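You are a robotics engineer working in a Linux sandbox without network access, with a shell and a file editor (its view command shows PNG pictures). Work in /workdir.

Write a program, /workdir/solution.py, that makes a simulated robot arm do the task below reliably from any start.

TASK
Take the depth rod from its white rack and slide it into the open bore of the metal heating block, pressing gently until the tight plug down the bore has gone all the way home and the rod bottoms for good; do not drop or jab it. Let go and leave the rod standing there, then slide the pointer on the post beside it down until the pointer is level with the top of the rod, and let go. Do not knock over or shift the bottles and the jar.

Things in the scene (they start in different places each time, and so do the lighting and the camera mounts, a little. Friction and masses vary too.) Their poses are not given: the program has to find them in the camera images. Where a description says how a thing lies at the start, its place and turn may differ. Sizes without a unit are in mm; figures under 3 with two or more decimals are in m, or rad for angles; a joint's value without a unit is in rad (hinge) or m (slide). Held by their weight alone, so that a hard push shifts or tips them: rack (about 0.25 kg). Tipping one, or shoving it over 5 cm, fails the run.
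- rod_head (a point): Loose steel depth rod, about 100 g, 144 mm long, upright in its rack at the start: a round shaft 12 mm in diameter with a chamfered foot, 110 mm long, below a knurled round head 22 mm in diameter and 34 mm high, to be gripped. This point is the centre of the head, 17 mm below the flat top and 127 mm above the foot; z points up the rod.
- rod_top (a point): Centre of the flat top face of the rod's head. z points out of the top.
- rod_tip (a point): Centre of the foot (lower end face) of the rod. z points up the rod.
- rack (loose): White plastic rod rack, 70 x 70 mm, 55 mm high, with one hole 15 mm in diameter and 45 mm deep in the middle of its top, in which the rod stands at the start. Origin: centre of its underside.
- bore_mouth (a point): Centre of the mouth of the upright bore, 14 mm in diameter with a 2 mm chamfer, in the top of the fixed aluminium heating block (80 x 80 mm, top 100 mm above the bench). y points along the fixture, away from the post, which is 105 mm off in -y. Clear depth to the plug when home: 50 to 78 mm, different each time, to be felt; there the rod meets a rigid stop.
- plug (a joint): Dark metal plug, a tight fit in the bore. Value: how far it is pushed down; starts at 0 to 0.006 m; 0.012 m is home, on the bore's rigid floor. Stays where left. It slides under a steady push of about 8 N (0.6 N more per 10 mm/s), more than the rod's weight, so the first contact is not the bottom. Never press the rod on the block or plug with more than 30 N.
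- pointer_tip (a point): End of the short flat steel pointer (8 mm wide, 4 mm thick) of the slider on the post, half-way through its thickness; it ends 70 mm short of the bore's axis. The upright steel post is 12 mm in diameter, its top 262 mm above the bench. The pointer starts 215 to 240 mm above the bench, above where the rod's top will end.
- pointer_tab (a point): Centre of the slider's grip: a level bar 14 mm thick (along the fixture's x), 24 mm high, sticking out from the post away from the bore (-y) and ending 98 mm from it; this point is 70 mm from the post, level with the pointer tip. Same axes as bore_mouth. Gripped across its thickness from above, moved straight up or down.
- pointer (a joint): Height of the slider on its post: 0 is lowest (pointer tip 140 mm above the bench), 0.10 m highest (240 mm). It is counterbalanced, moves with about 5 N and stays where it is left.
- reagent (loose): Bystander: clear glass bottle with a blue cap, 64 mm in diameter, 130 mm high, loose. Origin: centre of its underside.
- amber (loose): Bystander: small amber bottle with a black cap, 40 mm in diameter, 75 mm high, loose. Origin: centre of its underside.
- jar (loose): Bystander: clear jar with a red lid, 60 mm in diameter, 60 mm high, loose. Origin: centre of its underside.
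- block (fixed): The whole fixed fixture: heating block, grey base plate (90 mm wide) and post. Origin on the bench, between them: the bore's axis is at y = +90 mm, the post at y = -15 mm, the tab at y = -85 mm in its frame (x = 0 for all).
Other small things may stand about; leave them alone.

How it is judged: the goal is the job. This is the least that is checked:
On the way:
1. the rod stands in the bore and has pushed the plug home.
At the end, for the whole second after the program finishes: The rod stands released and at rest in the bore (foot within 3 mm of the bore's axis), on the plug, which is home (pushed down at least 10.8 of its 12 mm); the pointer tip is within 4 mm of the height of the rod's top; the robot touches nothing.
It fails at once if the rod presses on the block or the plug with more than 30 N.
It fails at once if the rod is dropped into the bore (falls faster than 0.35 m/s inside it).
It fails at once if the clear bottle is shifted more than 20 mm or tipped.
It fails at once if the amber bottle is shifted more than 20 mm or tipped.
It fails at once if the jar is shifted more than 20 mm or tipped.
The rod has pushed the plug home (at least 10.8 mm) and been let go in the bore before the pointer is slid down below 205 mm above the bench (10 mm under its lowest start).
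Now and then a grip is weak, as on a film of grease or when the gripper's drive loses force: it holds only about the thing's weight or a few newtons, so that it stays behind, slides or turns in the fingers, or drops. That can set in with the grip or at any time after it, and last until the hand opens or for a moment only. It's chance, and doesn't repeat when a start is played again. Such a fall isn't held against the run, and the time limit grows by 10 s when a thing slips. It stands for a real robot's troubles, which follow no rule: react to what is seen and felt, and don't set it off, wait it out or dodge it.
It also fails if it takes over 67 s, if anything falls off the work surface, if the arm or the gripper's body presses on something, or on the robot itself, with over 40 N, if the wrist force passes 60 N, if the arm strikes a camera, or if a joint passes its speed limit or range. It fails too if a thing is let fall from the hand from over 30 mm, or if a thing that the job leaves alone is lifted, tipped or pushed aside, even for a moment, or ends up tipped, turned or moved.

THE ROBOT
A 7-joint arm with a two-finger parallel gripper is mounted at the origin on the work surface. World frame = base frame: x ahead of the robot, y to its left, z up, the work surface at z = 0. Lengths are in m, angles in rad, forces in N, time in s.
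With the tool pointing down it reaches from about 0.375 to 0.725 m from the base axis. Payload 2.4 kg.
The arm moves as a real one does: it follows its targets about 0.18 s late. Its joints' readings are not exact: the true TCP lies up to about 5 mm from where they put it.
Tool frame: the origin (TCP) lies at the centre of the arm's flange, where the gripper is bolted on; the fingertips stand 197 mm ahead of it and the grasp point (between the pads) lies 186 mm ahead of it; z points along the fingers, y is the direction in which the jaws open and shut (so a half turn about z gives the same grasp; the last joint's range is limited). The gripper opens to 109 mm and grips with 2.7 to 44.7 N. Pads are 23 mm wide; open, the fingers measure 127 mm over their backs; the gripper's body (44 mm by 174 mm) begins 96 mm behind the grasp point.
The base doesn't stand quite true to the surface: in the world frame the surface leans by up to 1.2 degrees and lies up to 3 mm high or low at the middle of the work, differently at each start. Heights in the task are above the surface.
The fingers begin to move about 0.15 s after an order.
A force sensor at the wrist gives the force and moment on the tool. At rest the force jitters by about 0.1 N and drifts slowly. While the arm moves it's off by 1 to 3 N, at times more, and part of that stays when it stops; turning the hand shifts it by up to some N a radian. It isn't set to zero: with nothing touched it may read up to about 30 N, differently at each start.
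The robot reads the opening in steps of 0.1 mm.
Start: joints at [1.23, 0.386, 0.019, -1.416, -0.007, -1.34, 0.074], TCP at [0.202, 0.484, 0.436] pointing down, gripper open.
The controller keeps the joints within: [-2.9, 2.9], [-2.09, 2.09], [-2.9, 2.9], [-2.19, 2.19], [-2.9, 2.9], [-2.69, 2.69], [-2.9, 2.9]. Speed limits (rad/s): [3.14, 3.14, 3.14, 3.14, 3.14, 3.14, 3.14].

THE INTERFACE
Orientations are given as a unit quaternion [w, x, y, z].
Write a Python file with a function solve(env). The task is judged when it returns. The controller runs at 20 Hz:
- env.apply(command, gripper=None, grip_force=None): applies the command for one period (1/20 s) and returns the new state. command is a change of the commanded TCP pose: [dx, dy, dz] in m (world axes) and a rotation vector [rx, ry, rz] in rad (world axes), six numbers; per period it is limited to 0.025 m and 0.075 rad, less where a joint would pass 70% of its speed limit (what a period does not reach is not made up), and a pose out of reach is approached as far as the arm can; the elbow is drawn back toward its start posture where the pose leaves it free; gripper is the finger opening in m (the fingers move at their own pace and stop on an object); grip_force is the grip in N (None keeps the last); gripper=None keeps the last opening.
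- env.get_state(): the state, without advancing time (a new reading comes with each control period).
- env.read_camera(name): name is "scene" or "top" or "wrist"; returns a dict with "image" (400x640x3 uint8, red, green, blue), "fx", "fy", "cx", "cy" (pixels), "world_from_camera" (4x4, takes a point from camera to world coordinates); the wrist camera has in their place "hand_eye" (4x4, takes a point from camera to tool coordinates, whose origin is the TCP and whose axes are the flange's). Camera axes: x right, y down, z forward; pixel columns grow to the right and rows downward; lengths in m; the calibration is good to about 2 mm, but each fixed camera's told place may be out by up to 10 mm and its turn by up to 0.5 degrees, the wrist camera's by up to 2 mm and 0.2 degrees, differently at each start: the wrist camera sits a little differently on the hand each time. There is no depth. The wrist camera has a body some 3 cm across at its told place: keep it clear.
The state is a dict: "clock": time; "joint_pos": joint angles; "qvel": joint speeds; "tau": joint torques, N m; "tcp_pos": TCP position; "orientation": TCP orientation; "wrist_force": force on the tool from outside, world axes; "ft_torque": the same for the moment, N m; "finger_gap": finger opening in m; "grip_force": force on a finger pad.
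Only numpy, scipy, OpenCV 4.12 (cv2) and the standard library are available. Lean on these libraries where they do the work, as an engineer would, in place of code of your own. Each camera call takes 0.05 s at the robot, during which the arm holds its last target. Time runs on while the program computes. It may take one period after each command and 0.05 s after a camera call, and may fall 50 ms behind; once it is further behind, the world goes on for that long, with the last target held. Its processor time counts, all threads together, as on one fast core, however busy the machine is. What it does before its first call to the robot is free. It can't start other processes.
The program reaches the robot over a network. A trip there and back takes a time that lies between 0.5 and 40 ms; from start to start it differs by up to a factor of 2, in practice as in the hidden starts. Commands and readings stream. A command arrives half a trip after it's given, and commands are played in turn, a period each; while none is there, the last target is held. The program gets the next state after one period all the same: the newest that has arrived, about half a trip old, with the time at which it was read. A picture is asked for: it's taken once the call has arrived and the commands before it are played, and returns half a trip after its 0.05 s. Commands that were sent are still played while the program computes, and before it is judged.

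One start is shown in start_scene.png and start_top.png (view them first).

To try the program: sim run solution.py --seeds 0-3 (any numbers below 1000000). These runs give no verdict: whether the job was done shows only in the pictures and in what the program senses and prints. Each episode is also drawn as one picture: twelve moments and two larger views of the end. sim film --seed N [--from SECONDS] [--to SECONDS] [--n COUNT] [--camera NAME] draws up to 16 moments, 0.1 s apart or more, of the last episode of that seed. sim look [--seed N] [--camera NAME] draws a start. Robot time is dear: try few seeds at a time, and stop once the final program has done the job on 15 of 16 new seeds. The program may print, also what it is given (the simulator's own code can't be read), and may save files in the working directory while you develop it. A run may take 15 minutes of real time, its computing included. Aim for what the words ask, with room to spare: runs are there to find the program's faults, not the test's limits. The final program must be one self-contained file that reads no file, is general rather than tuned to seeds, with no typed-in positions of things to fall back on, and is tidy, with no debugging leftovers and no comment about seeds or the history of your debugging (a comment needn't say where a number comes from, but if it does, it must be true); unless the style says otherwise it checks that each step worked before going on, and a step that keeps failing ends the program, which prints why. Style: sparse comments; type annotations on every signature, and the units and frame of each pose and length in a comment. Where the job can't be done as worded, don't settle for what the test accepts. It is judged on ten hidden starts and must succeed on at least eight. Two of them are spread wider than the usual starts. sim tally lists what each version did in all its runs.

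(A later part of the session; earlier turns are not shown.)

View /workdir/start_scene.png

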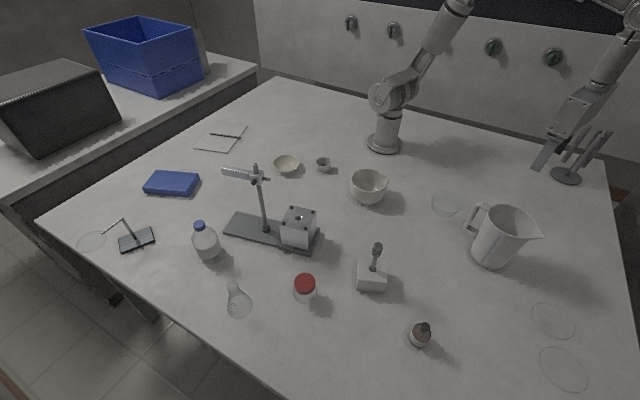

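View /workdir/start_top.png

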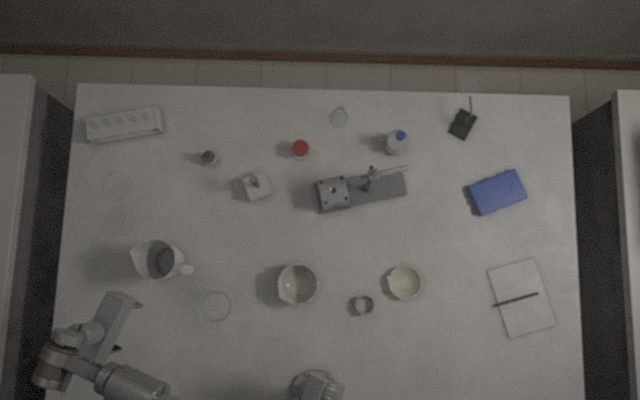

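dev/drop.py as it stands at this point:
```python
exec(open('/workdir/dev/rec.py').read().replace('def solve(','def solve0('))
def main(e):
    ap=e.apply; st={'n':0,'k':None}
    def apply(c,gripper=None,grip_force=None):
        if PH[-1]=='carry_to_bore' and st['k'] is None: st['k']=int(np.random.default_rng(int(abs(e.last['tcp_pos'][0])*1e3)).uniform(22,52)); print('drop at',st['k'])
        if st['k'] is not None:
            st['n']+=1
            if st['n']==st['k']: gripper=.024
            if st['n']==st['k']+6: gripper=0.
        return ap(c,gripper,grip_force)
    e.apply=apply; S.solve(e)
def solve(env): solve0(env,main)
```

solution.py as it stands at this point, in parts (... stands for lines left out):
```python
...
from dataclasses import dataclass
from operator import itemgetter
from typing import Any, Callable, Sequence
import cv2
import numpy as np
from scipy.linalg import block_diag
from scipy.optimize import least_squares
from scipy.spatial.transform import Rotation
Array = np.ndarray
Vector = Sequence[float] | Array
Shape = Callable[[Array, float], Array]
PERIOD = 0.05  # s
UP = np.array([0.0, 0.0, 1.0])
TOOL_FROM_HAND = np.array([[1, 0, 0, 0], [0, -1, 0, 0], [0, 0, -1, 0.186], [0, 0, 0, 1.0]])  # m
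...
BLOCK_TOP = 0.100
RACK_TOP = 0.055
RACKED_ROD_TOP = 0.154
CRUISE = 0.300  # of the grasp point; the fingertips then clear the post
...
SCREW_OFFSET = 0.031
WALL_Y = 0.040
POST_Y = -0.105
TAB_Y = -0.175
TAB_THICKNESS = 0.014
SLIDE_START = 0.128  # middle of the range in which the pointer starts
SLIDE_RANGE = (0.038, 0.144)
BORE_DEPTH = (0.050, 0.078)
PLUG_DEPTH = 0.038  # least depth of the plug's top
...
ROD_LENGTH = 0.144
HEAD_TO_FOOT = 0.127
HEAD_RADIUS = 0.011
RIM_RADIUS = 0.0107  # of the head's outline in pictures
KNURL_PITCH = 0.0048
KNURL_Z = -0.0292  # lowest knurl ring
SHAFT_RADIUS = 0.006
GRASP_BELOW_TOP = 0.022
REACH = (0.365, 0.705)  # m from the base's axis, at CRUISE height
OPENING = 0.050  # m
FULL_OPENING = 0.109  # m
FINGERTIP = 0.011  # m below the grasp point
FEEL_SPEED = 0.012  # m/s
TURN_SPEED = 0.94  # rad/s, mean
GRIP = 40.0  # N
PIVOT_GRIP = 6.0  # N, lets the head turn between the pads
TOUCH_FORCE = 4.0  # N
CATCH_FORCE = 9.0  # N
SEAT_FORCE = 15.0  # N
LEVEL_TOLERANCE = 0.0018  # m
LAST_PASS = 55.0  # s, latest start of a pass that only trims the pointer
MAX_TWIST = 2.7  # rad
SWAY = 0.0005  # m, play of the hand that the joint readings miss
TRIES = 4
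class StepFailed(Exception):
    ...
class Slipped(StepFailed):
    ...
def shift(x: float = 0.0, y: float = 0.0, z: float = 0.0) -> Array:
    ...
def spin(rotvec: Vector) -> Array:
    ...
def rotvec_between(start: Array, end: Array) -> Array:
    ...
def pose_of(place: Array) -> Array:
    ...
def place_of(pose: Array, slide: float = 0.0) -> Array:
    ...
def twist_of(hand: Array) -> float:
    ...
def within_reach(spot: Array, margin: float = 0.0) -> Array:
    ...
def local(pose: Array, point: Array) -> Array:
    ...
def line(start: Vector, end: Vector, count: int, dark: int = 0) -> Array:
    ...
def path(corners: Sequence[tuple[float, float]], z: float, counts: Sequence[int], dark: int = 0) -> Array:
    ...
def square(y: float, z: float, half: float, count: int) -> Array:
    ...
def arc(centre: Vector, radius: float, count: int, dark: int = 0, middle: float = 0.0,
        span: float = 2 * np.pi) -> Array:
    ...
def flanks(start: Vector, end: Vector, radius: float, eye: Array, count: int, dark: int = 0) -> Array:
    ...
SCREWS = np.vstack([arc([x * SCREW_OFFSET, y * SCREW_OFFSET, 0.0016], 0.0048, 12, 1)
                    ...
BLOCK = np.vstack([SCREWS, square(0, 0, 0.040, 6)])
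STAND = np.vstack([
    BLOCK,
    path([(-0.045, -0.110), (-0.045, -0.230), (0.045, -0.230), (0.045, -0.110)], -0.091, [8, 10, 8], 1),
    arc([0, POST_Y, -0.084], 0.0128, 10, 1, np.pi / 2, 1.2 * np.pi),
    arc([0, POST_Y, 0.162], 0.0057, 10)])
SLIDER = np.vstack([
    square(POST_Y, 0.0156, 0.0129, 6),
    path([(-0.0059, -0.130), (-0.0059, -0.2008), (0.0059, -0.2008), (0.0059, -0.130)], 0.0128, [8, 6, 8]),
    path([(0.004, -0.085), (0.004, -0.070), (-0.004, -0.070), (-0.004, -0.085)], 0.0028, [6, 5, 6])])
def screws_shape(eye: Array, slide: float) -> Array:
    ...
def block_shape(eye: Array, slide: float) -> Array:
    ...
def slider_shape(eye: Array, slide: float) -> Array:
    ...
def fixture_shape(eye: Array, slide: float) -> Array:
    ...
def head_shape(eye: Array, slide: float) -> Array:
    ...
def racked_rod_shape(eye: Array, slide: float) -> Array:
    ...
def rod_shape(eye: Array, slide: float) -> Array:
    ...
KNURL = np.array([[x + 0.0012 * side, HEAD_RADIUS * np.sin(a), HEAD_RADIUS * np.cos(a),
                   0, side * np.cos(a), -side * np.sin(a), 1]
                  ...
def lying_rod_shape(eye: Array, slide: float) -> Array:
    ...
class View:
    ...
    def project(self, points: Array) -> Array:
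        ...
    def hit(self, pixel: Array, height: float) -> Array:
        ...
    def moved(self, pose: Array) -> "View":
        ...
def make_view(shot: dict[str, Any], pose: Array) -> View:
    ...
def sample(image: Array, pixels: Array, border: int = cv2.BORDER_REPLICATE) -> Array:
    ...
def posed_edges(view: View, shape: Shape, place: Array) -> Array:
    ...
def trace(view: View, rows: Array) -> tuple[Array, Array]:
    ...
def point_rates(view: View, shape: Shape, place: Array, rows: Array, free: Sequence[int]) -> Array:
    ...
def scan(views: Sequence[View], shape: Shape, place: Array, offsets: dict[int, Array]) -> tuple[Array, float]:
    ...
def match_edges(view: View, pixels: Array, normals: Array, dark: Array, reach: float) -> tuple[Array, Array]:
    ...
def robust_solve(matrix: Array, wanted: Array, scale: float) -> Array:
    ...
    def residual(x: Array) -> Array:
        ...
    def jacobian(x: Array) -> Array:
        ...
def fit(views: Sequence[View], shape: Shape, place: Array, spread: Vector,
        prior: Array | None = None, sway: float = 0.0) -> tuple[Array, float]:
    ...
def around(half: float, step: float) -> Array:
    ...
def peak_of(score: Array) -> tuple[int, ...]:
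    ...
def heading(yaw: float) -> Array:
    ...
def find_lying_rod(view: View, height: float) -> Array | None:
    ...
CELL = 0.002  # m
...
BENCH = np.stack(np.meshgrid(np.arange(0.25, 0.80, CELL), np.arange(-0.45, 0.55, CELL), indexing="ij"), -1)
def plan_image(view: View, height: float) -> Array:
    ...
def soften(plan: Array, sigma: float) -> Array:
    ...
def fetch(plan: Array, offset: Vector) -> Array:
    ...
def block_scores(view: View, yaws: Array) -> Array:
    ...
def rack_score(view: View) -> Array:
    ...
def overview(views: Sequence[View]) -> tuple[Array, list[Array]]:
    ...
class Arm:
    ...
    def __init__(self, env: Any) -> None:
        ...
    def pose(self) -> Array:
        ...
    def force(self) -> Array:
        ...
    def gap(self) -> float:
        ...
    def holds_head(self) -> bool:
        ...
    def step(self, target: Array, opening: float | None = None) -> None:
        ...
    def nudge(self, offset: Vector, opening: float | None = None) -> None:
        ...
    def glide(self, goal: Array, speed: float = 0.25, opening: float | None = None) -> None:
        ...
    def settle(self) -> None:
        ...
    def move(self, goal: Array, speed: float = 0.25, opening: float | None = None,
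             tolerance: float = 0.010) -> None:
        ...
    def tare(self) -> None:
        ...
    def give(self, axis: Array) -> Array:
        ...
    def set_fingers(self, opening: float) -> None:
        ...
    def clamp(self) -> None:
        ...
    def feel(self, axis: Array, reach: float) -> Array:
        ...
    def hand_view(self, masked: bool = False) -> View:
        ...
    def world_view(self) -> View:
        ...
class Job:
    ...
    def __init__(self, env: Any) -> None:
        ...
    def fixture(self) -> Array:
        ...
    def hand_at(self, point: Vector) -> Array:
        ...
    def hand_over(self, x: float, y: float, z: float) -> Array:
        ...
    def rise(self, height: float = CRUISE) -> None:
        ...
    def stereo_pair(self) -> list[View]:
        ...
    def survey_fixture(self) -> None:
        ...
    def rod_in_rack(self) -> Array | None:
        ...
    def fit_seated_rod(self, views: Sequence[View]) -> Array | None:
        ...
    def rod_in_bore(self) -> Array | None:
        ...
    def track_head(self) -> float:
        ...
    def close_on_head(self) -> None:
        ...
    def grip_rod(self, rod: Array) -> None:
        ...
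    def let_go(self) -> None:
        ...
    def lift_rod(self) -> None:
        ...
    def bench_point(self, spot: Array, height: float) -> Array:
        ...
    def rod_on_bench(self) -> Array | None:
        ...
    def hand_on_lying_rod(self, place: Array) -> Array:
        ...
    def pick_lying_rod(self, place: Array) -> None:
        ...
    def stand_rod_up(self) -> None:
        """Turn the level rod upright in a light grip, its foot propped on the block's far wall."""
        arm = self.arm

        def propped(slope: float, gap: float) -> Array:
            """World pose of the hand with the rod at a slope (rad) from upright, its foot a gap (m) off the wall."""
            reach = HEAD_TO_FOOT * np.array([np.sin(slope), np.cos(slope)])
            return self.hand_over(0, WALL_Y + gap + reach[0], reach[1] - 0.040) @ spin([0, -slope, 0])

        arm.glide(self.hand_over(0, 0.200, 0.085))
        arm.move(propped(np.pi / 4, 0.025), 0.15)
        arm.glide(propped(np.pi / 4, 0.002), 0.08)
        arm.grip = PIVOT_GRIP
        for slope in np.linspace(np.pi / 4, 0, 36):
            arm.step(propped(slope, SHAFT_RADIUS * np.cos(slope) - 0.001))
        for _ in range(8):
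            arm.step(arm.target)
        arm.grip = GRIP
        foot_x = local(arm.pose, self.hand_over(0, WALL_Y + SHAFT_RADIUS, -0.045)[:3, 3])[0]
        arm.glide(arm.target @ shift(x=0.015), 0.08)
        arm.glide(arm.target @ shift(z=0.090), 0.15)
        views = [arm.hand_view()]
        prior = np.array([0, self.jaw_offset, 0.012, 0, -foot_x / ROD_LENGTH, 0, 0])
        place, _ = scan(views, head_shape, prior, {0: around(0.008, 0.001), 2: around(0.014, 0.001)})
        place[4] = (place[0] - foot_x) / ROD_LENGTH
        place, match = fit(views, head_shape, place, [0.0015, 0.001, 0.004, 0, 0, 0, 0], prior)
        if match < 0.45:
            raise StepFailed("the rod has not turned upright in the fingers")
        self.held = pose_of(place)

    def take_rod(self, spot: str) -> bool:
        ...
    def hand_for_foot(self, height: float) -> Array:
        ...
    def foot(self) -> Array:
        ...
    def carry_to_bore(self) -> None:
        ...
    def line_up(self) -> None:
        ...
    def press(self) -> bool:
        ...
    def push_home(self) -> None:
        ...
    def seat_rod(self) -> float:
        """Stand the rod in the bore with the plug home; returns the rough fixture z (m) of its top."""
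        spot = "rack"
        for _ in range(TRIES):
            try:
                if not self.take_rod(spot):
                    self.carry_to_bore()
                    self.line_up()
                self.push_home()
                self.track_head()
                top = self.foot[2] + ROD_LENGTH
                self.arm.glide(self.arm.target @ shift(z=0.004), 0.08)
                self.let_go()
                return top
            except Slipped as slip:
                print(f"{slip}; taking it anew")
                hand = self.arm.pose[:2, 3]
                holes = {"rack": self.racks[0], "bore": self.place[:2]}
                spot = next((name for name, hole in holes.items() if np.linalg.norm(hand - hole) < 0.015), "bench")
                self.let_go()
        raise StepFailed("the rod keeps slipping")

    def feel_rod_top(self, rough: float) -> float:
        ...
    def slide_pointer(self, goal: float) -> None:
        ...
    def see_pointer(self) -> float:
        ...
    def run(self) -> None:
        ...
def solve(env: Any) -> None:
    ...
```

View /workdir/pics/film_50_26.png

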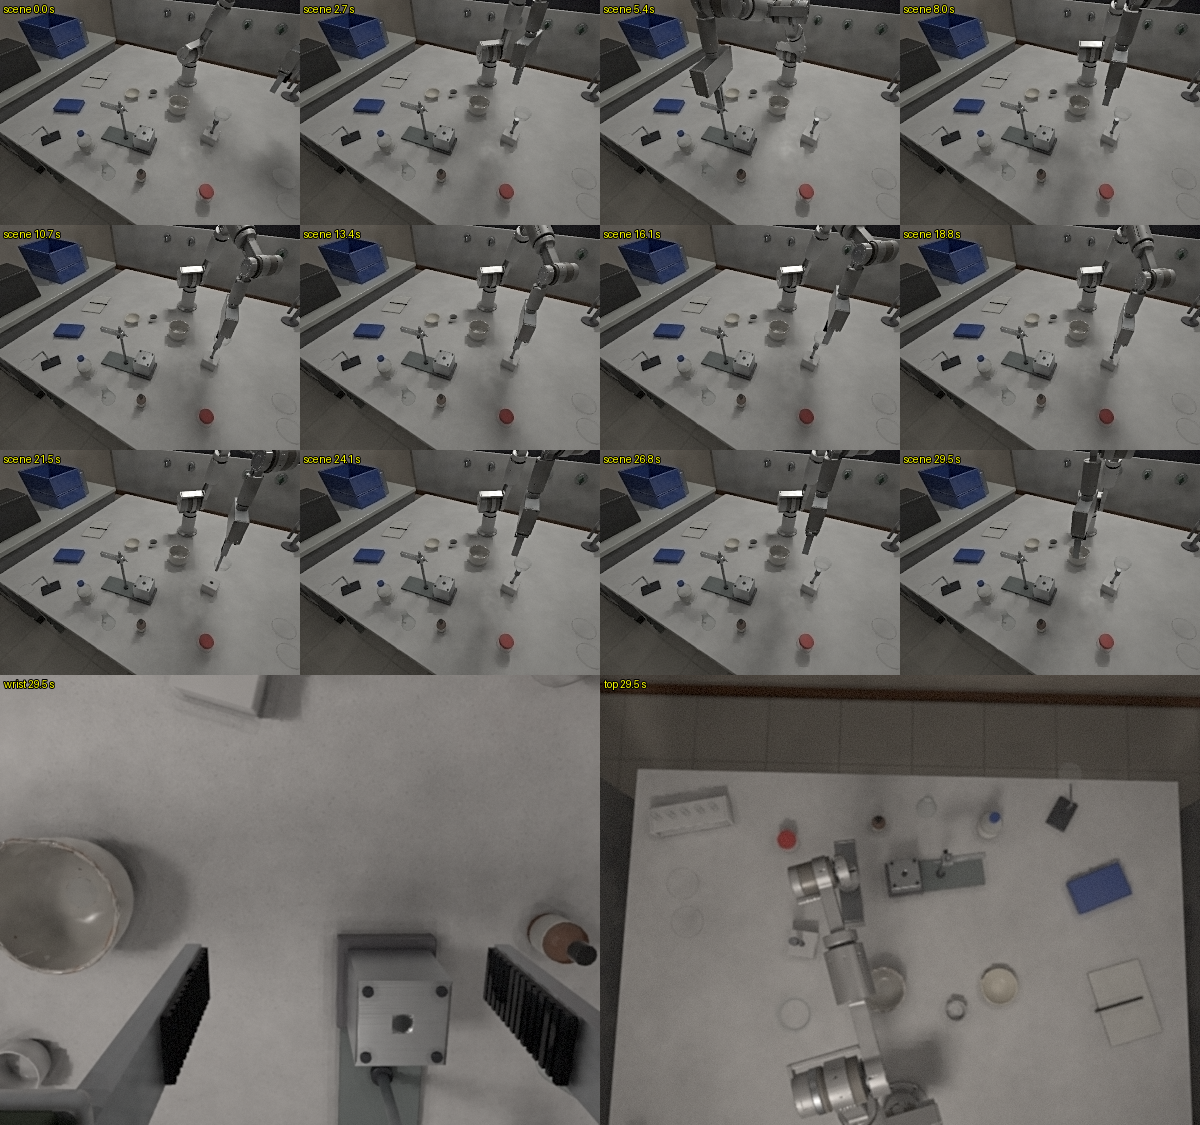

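```bash
cd /workdir; python3 - <<'E'
s=open('solution.py').read()
def R(a,b):
    global s
    assert s.count(a)==1,(s.count(a),a)
    s=s.replace(a,b)
R("hole) < 0.015)","hole) < 0.06)")
R("-0.045)[:3, 3])[0]\n","-0.045)[:3, 3])[0] - SPRING_BACK\n")
R("SWAY =","SPRING_BACK = 0.004  # m, of the rod's foot as it leaves the wall\nSWAY =")
open('solution.py','w').write(s)
E
sed -n '1,/^# -* the arm/p' solution.py; awk 'length>120' solution.py
```

```bash
cd /workdir; sim run dev/drop.py --seeds 26-26 | grep -v -e match
```

```text
"""Seat the depth rod in the heating block, then set the pointer level with its top.

Lengths are in m, angles in rad, forces in N and times in s. Poses are 4x4 matrices.
Frames:
  world    the robot's base frame, as the joint readings give it.
  hand     origin at the grasp point, z up the fingers, x toward the wrist camera, y across the jaws.
  fixture  origin at the bore's mouth, z up the bore, y away from the post.
  rod      origin at the centre of the rod's top, z up the rod.
A body's place is [x, y, z, lean about x, lean about y, yaw, slide] in the frame of the views it is
fitted to; slide is the pointer's height above the bore's mouth, and only the fixture has one.
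"""
from dataclasses import dataclass
from operator import itemgetter
from typing import Any, Callable, Sequence

import cv2
import numpy as np
from scipy.linalg import block_diag
from scipy.optimize import least_squares
from scipy.spatial.transform import Rotation

Array = np.ndarray
Vector = Sequence[float] | Array
Shape = Callable[[Array, float], Array]

PERIOD = 0.05  # s
UP = np.array([0.0, 0.0, 1.0])
TOOL_FROM_HAND = np.array([[1, 0, 0, 0], [0, -1, 0, 0], [0, 0, -1, 0.186], [0, 0, 0, 1.0]])  # m

# Heights above the bench, m.
BLOCK_TOP = 0.100
RACK_TOP = 0.055
RACKED_ROD_TOP = 0.154
CRUISE = 0.300  # of the grasp point; the fingertips then clear the post

# Fixture frame, m.
SCREW_OFFSET = 0.031
WALL_Y = 0.040
POST_Y = -0.105
TAB_Y = -0.175
TAB_THICKNESS = 0.014
SLIDE_START = 0.128  # middle of the range in which the pointer starts
SLIDE_RANGE = (0.038, 0.144)
BORE_DEPTH = (0.050, 0.078)
PLUG_DEPTH = 0.038  # least depth of the plug's top

# Rod frame, m.
ROD_LENGTH = 0.144
HEAD_TO_FOOT = 0.127
HEAD_RADIUS = 0.011
RIM_RADIUS = 0.0107  # of the head's outline in pictures
KNURL_PITCH = 0.0048
KNURL_Z = -0.0292  # lowest knurl ring
SHAFT_RADIUS = 0.006
GRASP_BELOW_TOP = 0.022

REACH = (0.365, 0.705)  # m from the base's axis, at CRUISE height
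OPENING = 0.050  # m
FULL_OPENING = 0.109  # m
FINGERTIP = 0.011  # m below the grasp point
FEEL_SPEED = 0.012  # m/s
TURN_SPEED = 0.94  # rad/s, mean
GRIP = 40.0  # N
PIVOT_GRIP = 6.0  # N, lets the head turn between the pads
TOUCH_FORCE = 4.0  # N
CATCH_FORCE = 9.0  # N
SEAT_FORCE = 15.0  # N
LEVEL_TOLERANCE = 0.0018  # m
LAST_PASS = 55.0  # s, latest start of a pass that only trims the pointer
MAX_TWIST = 2.7  # rad
SPRING_BACK = 0.004  # m, of the rod's foot as it leaves the wall
SWAY = 0.0005  # m, play of the hand that the joint readings miss
TRIES = 4


class StepFailed(Exception):
    """A step did not work; the message says why."""


class Slipped(StepFailed):
    """The rod has left the fingers, or slides in them, and must be taken anew."""


# ---------------------------------------------------------------- geometry

def shift(x: float = 0.0, y: float = 0.0, z: float = 0.0) -> Array:
    """Pose of a pure translation, m."""
    pose = np.eye(4)
    pose[:3, 3] = x, y, z
    return pose


def spin(rotvec: Vector) -> Array:
    """Pose of a pure rotation, rad."""
    pose = np.eye(4)
    pose[:3, :3] = cv2.Rodrigues(np.asarray(rotvec, float))[0]
    return pose


def rotvec_between(start: Array, end: Array) -> Array:
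    """Rotation vector (rad, axes of the poses' parent frame) that turns one pose into the other."""
    return Rotation.from_matrix(end[:3, :3] @ start[:3, :3].T).as_rotvec()


def pose_of(place: Array) -> Array:
    """Pose of a place, in the same frame."""
    return shift(*place[:3]) @ spin([place[3], place[4], 0]) @ spin([0, 0, place[5]])


def place_of(pose: Array, slide: float = 0.0) -> Array:
    """Place of a pose, in the same frame; slide in m."""
    lean = Rotation.align_vectors(pose[:3, 2], UP)[0]
    yaw = (lean.inv() * Rotation.from_matrix(pose[:3, :3])).as_rotvec()[2]
    return np.r_[pose[:3, 3], lean.as_rotvec()[:2], yaw, slide]


def twist_of(hand: Array) -> float:
    """Angle (rad) of the hand's x axis from the line out of the robot's base, for a world pose."""
    return float(np.angle(complex(*hand[:2, 0]) / complex(*hand[:2, 3])))


def within_reach(spot: Array, margin: float = 0.0) -> Array:
    """Nearest world x, y (m) that the hand reaches at CRUISE height with a margin (m) to spare."""
    radius = np.linalg.norm(spot)
    return spot * np.clip(radius, REACH[0] + margin, REACH[1] - margin) / radius


def local(pose: Array, point: Array) -> Array:
    """Points (m) of the pose's parent frame, in the pose's own frame."""
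    return (point - pose[:3, 3]) @ pose[:3, :3]


# ---------------------------------------------------------------- wireframes
# A shape takes the camera's position in the body's frame (m) and the slide (m), and gives edge rows.
# An edge row is [point (m), unit tangent, dark] in the body's frame. Outlines run anticlockwise as
# seen by the camera; dark is 1 where the inside is the darker side, -1 the lighter, 0 either.

def line(start: Vector, end: Vector, count: int, dark: int = 0) -> Array:
    """Straight edge between two points, m."""
    run = np.subtract(end, start)
    rows = np.empty((count, 7))
    rows[:, :3] = start + (np.arange(count)[:, None] + 0.5) / count * run
    rows[:, 3:6] = run / np.sqrt(run @ run)
    rows[:, 6] = dark
    return rows


def path(corners: Sequence[tuple[float, float]], z: float, counts: Sequence[int], dark: int = 0) -> Array:
    """Level polyline through (x, y) corners at height z, m."""
    return np.vstack([line([*a, z], [*b, z], n, dark) for a, b, n in zip(corners, corners[1:], counts)])


def square(y: float, z: float, half: float, count: int) -> Array:
    """Level square about (0, y, z), m."""
    corners = [(half, y - half), (half, y + half), (-half, y + half), (-half, y - half)]
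    return path(corners + corners[:1], z, [count] * 4)


def arc(centre: Vector, radius: float, count: int, dark: int = 0, middle: float = 0.0,
        span: float = 2 * np.pi) -> Array:
    """Level arc (m) that spans an angle about the heading `middle` (rad)."""
    angle = middle + span * ((np.arange(count) + 0.5) / count - 0.5)
    rows = np.zeros((count, 7))
    rows[:, 0], rows[:, 1] = radius * np.cos(angle), radius * np.sin(angle)
    rows[:, 3], rows[:, 4], rows[:, 6] = -np.sin(angle), np.cos(angle), dark
    rows[:, :3] += centre
    return rows


def flanks(start: Vector, end: Vector, radius: float, eye: Array, count: int, dark: int = 0) -> Array:
    """The two straight silhouette edges of a cylinder seen from the eye, m."""
    axis = np.subtract(end, start)
    axis /= np.linalg.norm(axis)
    toward = eye - start - axis * (axis @ (eye - start))
    distance = np.linalg.norm(toward)
    sine = min(radius / distance, 0.99)
    near = toward * (radius * sine / distance)
    side = np.cross(axis, toward) * (radius * np.sqrt(1 - sine**2) / distance)
    return np.vstack([line(start + near + side, end + near + side, count, dark),
                      line(end + near - side, start + near - side, count, dark)])


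# Outlines as they show in pictures, in the fixture frame, m; SLIDER's z is from the pointer's height.
SCREWS = np.vstack([arc([x * SCREW_OFFSET, y * SCREW_OFFSET, 0.0016], 0.0048, 12, 1)
                    for x in (-1, 1) for y in (-1, 1)])
BLOCK = np.vstack([SCREWS, square(0, 0, 0.040, 6)])
STAND = np.vstack([
    BLOCK,
    path([(-0.045, -0.110), (-0.045, -0.230), (0.045, -0.230), (0.045, -0.110)], -0.091, [8, 10, 8], 1),
    arc([0, POST_Y, -0.084], 0.0128, 10, 1, np.pi / 2, 1.2 * np.pi),
    arc([0, POST_Y, 0.162], 0.0057, 10)])
SLIDER = np.vstack([
    square(POST_Y, 0.0156, 0.0129, 6),
    path([(-0.0059, -0.130), (-0.0059, -0.2008), (0.0059, -0.2008), (0.0059, -0.130)], 0.0128, [8, 6, 8]),
    path([(0.004, -0.085), (0.004, -0.070), (-0.004, -0.070), (-0.004, -0.085)], 0.0028, [6, 5, 6])])


def screws_shape(eye: Array, slide: float) -> Array:
    return SCREWS


def block_shape(eye: Array, slide: float) -> Array:
    return BLOCK


def slider_shape(eye: Array, slide: float) -> Array:
    knob = flanks([0.019, POST_Y, slide], [0.025, POST_Y, slide], 0.0053, eye, 4, 1)
    return np.vstack([SLIDER + [0, 0, slide, 0, 0, 0, 0], knob])


def fixture_shape(eye: Array, slide: float) -> Array:
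    post = flanks([0, POST_Y, -0.060], [0, POST_Y, 0.020], 0.006, eye, 6)
    return np.vstack([STAND, post, slider_shape(eye, slide)])


def head_shape(eye: Array, slide: float) -> Array:
    return np.vstack([
        arc([0, 0, 0], RIM_RADIUS, 28),
        flanks([0, 0, KNURL_Z], [0, 0, 0], HEAD_RADIUS, eye, 4),
        arc([0, 0, KNURL_Z], RIM_RADIUS, 12, 1, np.arctan2(eye[1], eye[0]), 0.8 * np.pi)])


def racked_rod_shape(eye: Array, slide: float) -> Array:
    hole = RACK_TOP - RACKED_ROD_TOP
    return np.vstack([
        head_shape(eye, slide),
        flanks([0, 0, hole + 0.005], [0, 0, hole + 0.030], SHAFT_RADIUS, eye, 4),
        arc([0, 0, hole], 0.008, 8, 1, np.arctan2(eye[1], eye[0]), np.pi)])


def rod_shape(eye: Array, slide: float) -> Array:
    """The whole rod, its foot seen against the dark of the bore."""
    return np.vstack([
        head_shape(eye, slide),
        flanks([0, 0, 0.004 - ROD_LENGTH], [0, 0, -0.060], SHAFT_RADIUS, eye, 12),
        arc([0, 0, 0.001 - ROD_LENGTH], SHAFT_RADIUS, 16, -1, np.arctan2(eye[1], eye[0]), 0.8 * np.pi)])


# Both edges of each knurl ring, in the frame of lying_rod_shape, m.
KNURL = np.array([[x + 0.0012 * side, HEAD_RADIUS * np.sin(a), HEAD_RADIUS * np.cos(a),
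                   0, side * np.cos(a), -side * np.sin(a), 1]
                  for x in KNURL_PITCH * np.arange(5) - 0.012 for side in (-1, 1) for a in np.linspace(-1, 1, 7)])


def lying_rod_shape(eye: Array, slide: float) -> Array:
    """The rod on the bench: origin at the centre of its head, x toward its top, z up."""
    foot = np.array([-HEAD_TO_FOOT, 0, SHAFT_RADIUS - HEAD_RADIUS])
    return np.vstack([
        KNURL,
        flanks(foot, [-0.020, 0, -0.001], SHAFT_RADIUS, eye, 14),
        line([0.017, -0.007, 0], [0.017, 0.007, 0], 8),
        line(foot + [0, 0.003, 0], foot - [0, 0.003, 0], 8)])


# ---------------------------------------------------------------- model fitting

@dataclass
class View:
    """A picture and where it was taken from."""
    shade: Array  # log brightness
    focal: Array  # px
    centre: Array  # px
    pose: Array  # of the camera, in the world or the hand frame
    clear: Array  # 0 where the gripper hides the scene, else 1

    def project(self, points: Array) -> Array:
        """Pixels of points (m) given in the frame of `pose`."""
        ray = local(self.pose, points)
        return ray[..., :2] / ray[..., 2:] * self.focal + self.centre

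    def hit(self, pixel: Array, height: float) -> Array:
        """Point (m) at which a pixel's ray meets a level plane, both in the frame of `pose`."""
        ray = self.pose[:3, :3] @ np.r_[(pixel - self.centre) / self.focal, 1]
        return self.pose[:3, 3] + ray * (height - self.pose[2, 3]) / ray[2]

    def moved(self, pose: Array) -> "View":
        """The same view in another frame; `pose` is the present frame's pose in that one."""
        return View(self.shade, self.focal, self.centre, pose @ self.pose, self.clear)


def make_view(shot: dict[str, Any], pose: Array) -> View:
    """View of a camera reading taken from a pose in the world or the hand frame."""
    grey = cv2.cvtColor(shot["image"].astype(np.float32), cv2.COLOR_RGB2GRAY)
    return View(cv2.GaussianBlur(np.log(grey + 20), (0, 0), 0.7), np.array([shot["fx"], shot["fy"]]),
                np.array([shot["cx"], shot["cy"]]), pose, np.ones_like(grey))


def sample(image: Array, pixels: Array, border: int = cv2.BORDER_REPLICATE) -> Array:
    return cv2.remap(image, pixels.astype(np.float32), None, cv2.INTER_LINEAR, borderMode=border)


def posed_edges(view: View, shape: Shape, place: Array) -> Array:
    """The shape's edge rows in the view's frame."""
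    pose = pose_of(place)
    rows = shape(local(pose, view.pose[:3, 3]), place[6])
    return np.c_[rows[:, :3] @ pose[:3, :3].T + pose[:3, 3], rows[:, 3:6] @ pose[:3, :3].T, rows[:, 6]]


def trace(view: View, rows: Array) -> tuple[Array, Array]:
    """Pixels and outward image normals of edge rows."""
    pixels = view.project(rows[:, :3])
    along = view.project(rows[:, :3] + 1e-4 * rows[:, 3:6]) - pixels
    along /= np.linalg.norm(along, axis=1, keepdims=True)
    return pixels, np.c_[-along[:, 1], along[:, 0]]


def point_rates(view: View, shape: Shape, place: Array, rows: Array, free: Sequence[int]) -> Array:
    """Motion of the edge points per unit of each free entry of the place."""
    step = 1e-5
    return np.array([posed_edges(view, shape, place + step * np.eye(7)[i])[:, :3] - rows[:, :3]
                     for i in free]) / step


def scan(views: Sequence[View], shape: Shape, place: Array, offsets: dict[int, Array]) -> tuple[Array, float]:
    """Best place on a grid of offsets (keyed by entry of the place), and its edge score in 0..1."""
    grid = np.stack(np.meshgrid(*offsets.values()), -1).reshape(-1, len(offsets))
    score = np.zeros(len(grid))
    for view in views:
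        rows = posed_edges(view, shape, place)
        normals = trace(view, rows)[1]
        rates = point_rates(view, shape, place, rows, list(offsets))
        pixels = view.project(rows[:, :3] + np.tensordot(grid, rates, 1))
        smooth = cv2.GaussianBlur(view.shade, (0, 0), 1.0)
        slope = cv2.merge([cv2.Sobel(smooth, -1, dx, 1 - dx, scale=1 / 8) * view.clear for dx in (1, 0)])
        du, dv = cv2.split(sample(slope, pixels, cv2.BORDER_CONSTANT))
        across = du * normals[:, 0] + dv * normals[:, 1]
        along = np.abs(du * normals[:, 1] - dv * normals[:, 0])
        across = np.where(rows[:, 6] == 0, np.abs(across), across * rows[:, 6])
        score += (np.maximum(across - along, 0) / (np.hypot(du, dv) + 0.02)).mean(1) / len(views)
    best = place.copy()
    best[list(offsets)] += grid[score.argmax()]
    return best, float(score.max())


def match_edges(view: View, pixels: Array, normals: Array, dark: Array, reach: float) -> tuple[Array, Array]:
    """Distance (px) along each normal to the strongest edge within reach, and its weight."""
    steps = np.arange(-reach - 1, reach + 1.1, 0.5)
    probes = pixels[:, None] + steps[:, None] * normals[:, None]
    profile = sample(view.shade, probes)
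    slope, steps = profile[:, 2:] - profile[:, :-2], steps[1:-1]
    slope = np.where(dark[:, None] == 0, np.abs(slope), slope * dark[:, None])
    peak = (slope * np.exp(-0.5 * (steps / reach) ** 2))[:, 1:-1].argmax(1) + 1
    left, top, right = (slope[np.arange(len(peak)), peak + i] for i in (-1, 0, 1))
    distance = steps[peak] + 0.25 * np.clip((right - left) / np.maximum(2 * top - left - right, 1e-6), -1, 1)
    seen = (sample(view.clear, probes, cv2.BORDER_CONSTANT).min(1) > 0.5) & (top > 0.02)
    return distance, seen * np.sqrt(np.clip(top / 0.1, 0, 1))


def robust_solve(matrix: Array, wanted: Array, scale: float) -> Array:
    """Linear least squares that discounts residuals beyond a scale."""
    def residual(x: Array) -> Array:
        return matrix @ x - wanted

    def jacobian(x: Array) -> Array:
        return matrix.copy()

    return least_squares(residual, np.zeros(matrix.shape[1]), jacobian, loss="cauchy", f_scale=scale, max_nfev=12).x


def fit(views: Sequence[View], shape: Shape, place: Array, spread: Vector,
        prior: Array | None = None, sway: float = 0.0) -> tuple[Array, float]:
    """Refine a place on the image edges; also returns the share of the edges that then match.

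    `spread` is how far each entry may be expected to lie from `prior`; 0 holds it fixed.
    `sway` (m) is how far each view's x and y may be out; the views are corrected in place.
    """
    prior = place if prior is None else prior
    place = place.copy()
    free = np.flatnonzero(spread)
    scale = np.asarray(spread)[free]
    swayed = np.zeros((len(views), 2))  # in units of sway
    for reach in (4.0, 3.0, 2.0, 2.0):
        slopes, sways, distances, weights = [], [], [], []
        for view in views:
            rows = posed_edges(view, shape, place)
            pixels, normals = trace(view, rows)
            distance, weight = match_edges(view, pixels, normals, rows[:, 6], reach)
            rates = np.r_[point_rates(view, shape, place, rows, free), np.tile(-np.eye(3)[:2, None], (len(rows), 1))]
            slope = ((view.project(rows[:, :3] + 1e-5 * rates) - pixels) * normals).sum(2).T / 1e-5
            slopes.append(slope[:, :-2] * scale)
            sways.append(slope[:, -2:] * sway)
            distances.append(distance)
            weights.append(weight)
        slope = np.c_[np.vstack(slopes), block_diag(*sways)]
        distance, weight = np.concatenate(distances), np.concatenate(weights)
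        # The prior is spread over many rows, so that the robust loss leaves it quadratic.
        pull = np.r_[(prior - place)[free] / scale, -swayed.ravel()]
        matrix = np.vstack([slope * weight[:, None], np.tile(np.eye(len(pull)), (25, 1)) / 5])
        wanted = np.r_[distance * weight, np.tile(pull, 25) / 5]
        step = robust_solve(matrix, wanted, reach / 4)
        place[free] += step[:len(free)] * scale
        moves = step[len(free):].reshape(-1, 2)
        swayed += moves
        for view, move in zip(views, moves):
            view.pose = shift(*move * sway) @ view.pose
    return place, float(np.mean((weight > 0) & (np.abs(distance - slope @ step) < 1.0)))


def around(half: float, step: float) -> Array:
    return np.arange(-half, half + step / 2, step)


def peak_of(score: Array) -> tuple[int, ...]:
    return np.unravel_index(score.argmax(), score.shape)


def heading(yaw: float) -> Array:
    """Unit vector at an angle, rad."""
    return np.array([np.cos(yaw), np.sin(yaw)])


def find_lying_rod(view: View, height: float) -> Array | None:
    """World place of a rod lying with its head's centre at a world height (m), found by its knurl."""
    pitch = KNURL_PITCH * view.focal[0] / np.linalg.norm(view.hit(view.centre, height) - view.pose[:3, 3])  # px
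    detail = view.shade - cv2.GaussianBlur(view.shade, (0, 0), pitch / 2)
    angles = np.arange(16) * np.pi / 16
    rings = np.array([np.hypot(*(
        cv2.filter2D(detail, -1, cv2.getGaborKernel((int(8 * pitch),) * 2, 1.4 * pitch, angle, pitch, 1.4, phase))
        for phase in (0, np.pi / 2))) for angle in angles]) * cv2.erode(view.clear, np.ones((15, 15)))
    turn, row, column = peak_of(rings)
    head, ahead = (view.hit(np.array([column, row]) + step * heading(angles[turn]), height) for step in (0, 1))
    yaw = np.arctan2(*(ahead - head)[1::-1])
    place, score = max((scan([view], lying_rod_shape, np.r_[head, 0, 0, yaw + flip, 0],
                             {0: around(0.006, 0.001), 1: around(0.006, 0.001), 5: around(0.20, 0.02)})
                        for flip in (0, np.pi)), key=itemgetter(1))
    place, match = fit([view], lying_rod_shape, place, [0.003, 0.003, 0, 0, 0, 0.03, 0])
    return place if score > 0.22 and match > 0.5 else None


# ---------------------------------------------------------------- overview from the fixed cameras

CELL = 0.002  # m
# World x, y (m) of the cells searched.
BENCH = np.stack(np.meshgrid(np.arange(0.25, 0.80, CELL), np.arange(-0.45, 0.55, CELL), indexing="ij"), -1)


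def plan_image(view: View, height: float) -> Array:
    """The view laid flat on the BENCH grid at a world height, m."""
    return sample(view.shade, view.project(np.dstack([BENCH, np.full(BENCH.shape[:2], height)])))


def soften(plan: Array, sigma: float) -> Array:
    """Plan blurred by sigma, m."""
    return cv2.GaussianBlur(plan, (0, 0), sigma / CELL)


def fetch(plan: Array, offset: Vector) -> Array:
    """Plan whose cells hold the value found at a world x, y offset (m) from them."""
    return cv2.warpAffine(plan, np.array([[1, 0, -offset[1] / CELL], [0, 1, -offset[0] / CELL]]), plan.shape[::-1])


def block_scores(view: View, yaws: Array) -> Array:
    """Per yaw and cell: how like the block's top (a dark bore among four dark screws) it looks."""
    plan = plan_image(view, BLOCK_TOP)
    spots = np.maximum(soften(plan, 0.006) - soften(plan, 0.0025), 0) ** 0.2
    scores = np.repeat(spots[None], len(yaws), 0)
    for score, yaw in zip(scores, yaws):
        for corner in range(4):
            score *= fetch(spots, np.sqrt(2) * SCREW_OFFSET * heading(yaw + (corner + 0.5) * np.pi / 2))
    return scores


def rack_score(view: View) -> Array:
    """Per cell: how like the rack's top (a square with a dark middle) it looks."""
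    plan = plan_image(view, RACK_TOP)
    dx, dy = (cv2.Sobel(soften(plan, 0.002), -1, i, 1 - i, scale=1 / 8) for i in (0, 1))
    strength = np.hypot(dx, dy) + 0.01
    sides = []
    for yaw in np.arange(24) * np.pi / 24:
        c, s = heading(yaw).tolist()
        edge = np.maximum(np.abs(c * dx + s * dy) - np.abs(c * dy - s * dx), 0) / strength
        kernel = np.zeros((53, 53), np.float32)
        cells = np.array([[c * a - s * b, s * a + c * b] for a in (-0.035, 0.035) for b in around(0.031, CELL)])
        np.add.at(kernel, tuple(np.rint(cells / CELL).astype(int).T + 26), 0.5 / len(cells))
        sides.append(cv2.filter2D(edge, -1, kernel))
    outline = np.add(sides[:12], sides[12:]).max(0)
    return outline * np.clip((soften(plan, 0.012) - soften(plan, 0.004)) / 0.04, 0, 1)


def overview(views: Sequence[View]) -> tuple[Array, list[Array]]:
    """Rough world place of the fixture, and world x, y (m) of likely racks, best first."""
    yaws = np.arange(18) * np.pi / 36
    scores = [block_scores(view, yaws) for view in views]
    best = [score.max(0) for score in scores]
    # The cameras disagree by up to some 30 mm, so each finds its own peak near the joint one.
    joint = np.prod([cv2.dilate(score, np.ones((17, 17))) for score in best], 0)
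    near = np.linalg.norm(BENCH - BENCH[peak_of(joint)], axis=2) < 0.05
    cells = [peak_of(score * near) for score in best]
    bore = np.mean([BENCH[cell] for cell in cells], 0)
    yaw = yaws[sum(score[:, i, j] for score, (i, j) in zip(scores, cells)).argmax()]

    # Of the square's four turns, the right one has the dark base plate on its -y side.
    plate = np.array([[x, y, 0.009, 1] for x in around(0.035, 0.01) for y in np.arange(-0.22, -0.07, 0.01)])
    places = [np.r_[bore, BLOCK_TOP, 0, 0, yaw + turn * np.pi / 2, 0] for turn in (-2, -1, 0, 1)]
    shades = [sum(np.median(sample(view.shade, view.project(
        (plate @ (pose_of(place) @ shift(z=-BLOCK_TOP)).T)[None, :, :3]))) for view in views) for place in places]

    score = np.prod([cv2.dilate(fetch(rack_score(view), BENCH[cell] - bore), np.ones((5, 5)))
                     for view, cell in zip(views, cells)], 0)
    place = places[np.argmin(shades)]
    x, y = np.moveaxis((BENCH - bore) @ pose_of(place)[:2, :2], 2, 0)
    off_fixture = np.hypot(x, y - np.clip(y, -0.200, 0)) > 0.075
    score = soften(score, 0.004) * off_fixture * (np.abs(np.linalg.norm(BENCH, axis=2) - 0.55) < 0.22)
    racks = []
    for _ in range(TRIES):
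        racks.append(BENCH[peak_of(score)])
        score *= np.linalg.norm(BENCH - racks[-1], axis=2) > 0.04
    return place, racks


# ---------------------------------------------------------------- the arm
```

```text
seed 26: ran (59.04 s, 1.11 s of it while the program computed)
  peaks (forces smoothed over 0.04 s; joint_speed as a share of its limit): {'wrist_N': 15.65, 'joint_speed': 0.4}
  printed:
    drop at 23
    the rod has left the fingers; taking it anew
    done: depth 74.6 mm, pointer +0.2 mm off level
    survey_fixture@0.0 seat_rod@6.6 take_rod@6.6 rod_in_rack@6.6 grip_rod@10.2 lift_rod@12.8 carry_to_bore@13.9 let_go@15.6 take_rod@16.4 rod_in_rack@16.4 grip_rod@19.0 lift_rod@21.5 carry_to_bore@22.7 line_up@26.5 push_home@31.3 press@31.3 let_go@39.7 feel_rod_top@40.4 slide_pointer@46.0 let_go@52.5 see_pointer@53.2
    /workdir/data/run1799220738318.pkl
seed 26 drawn, picture: /workdir/pics/film_51_26.png
1 run
```

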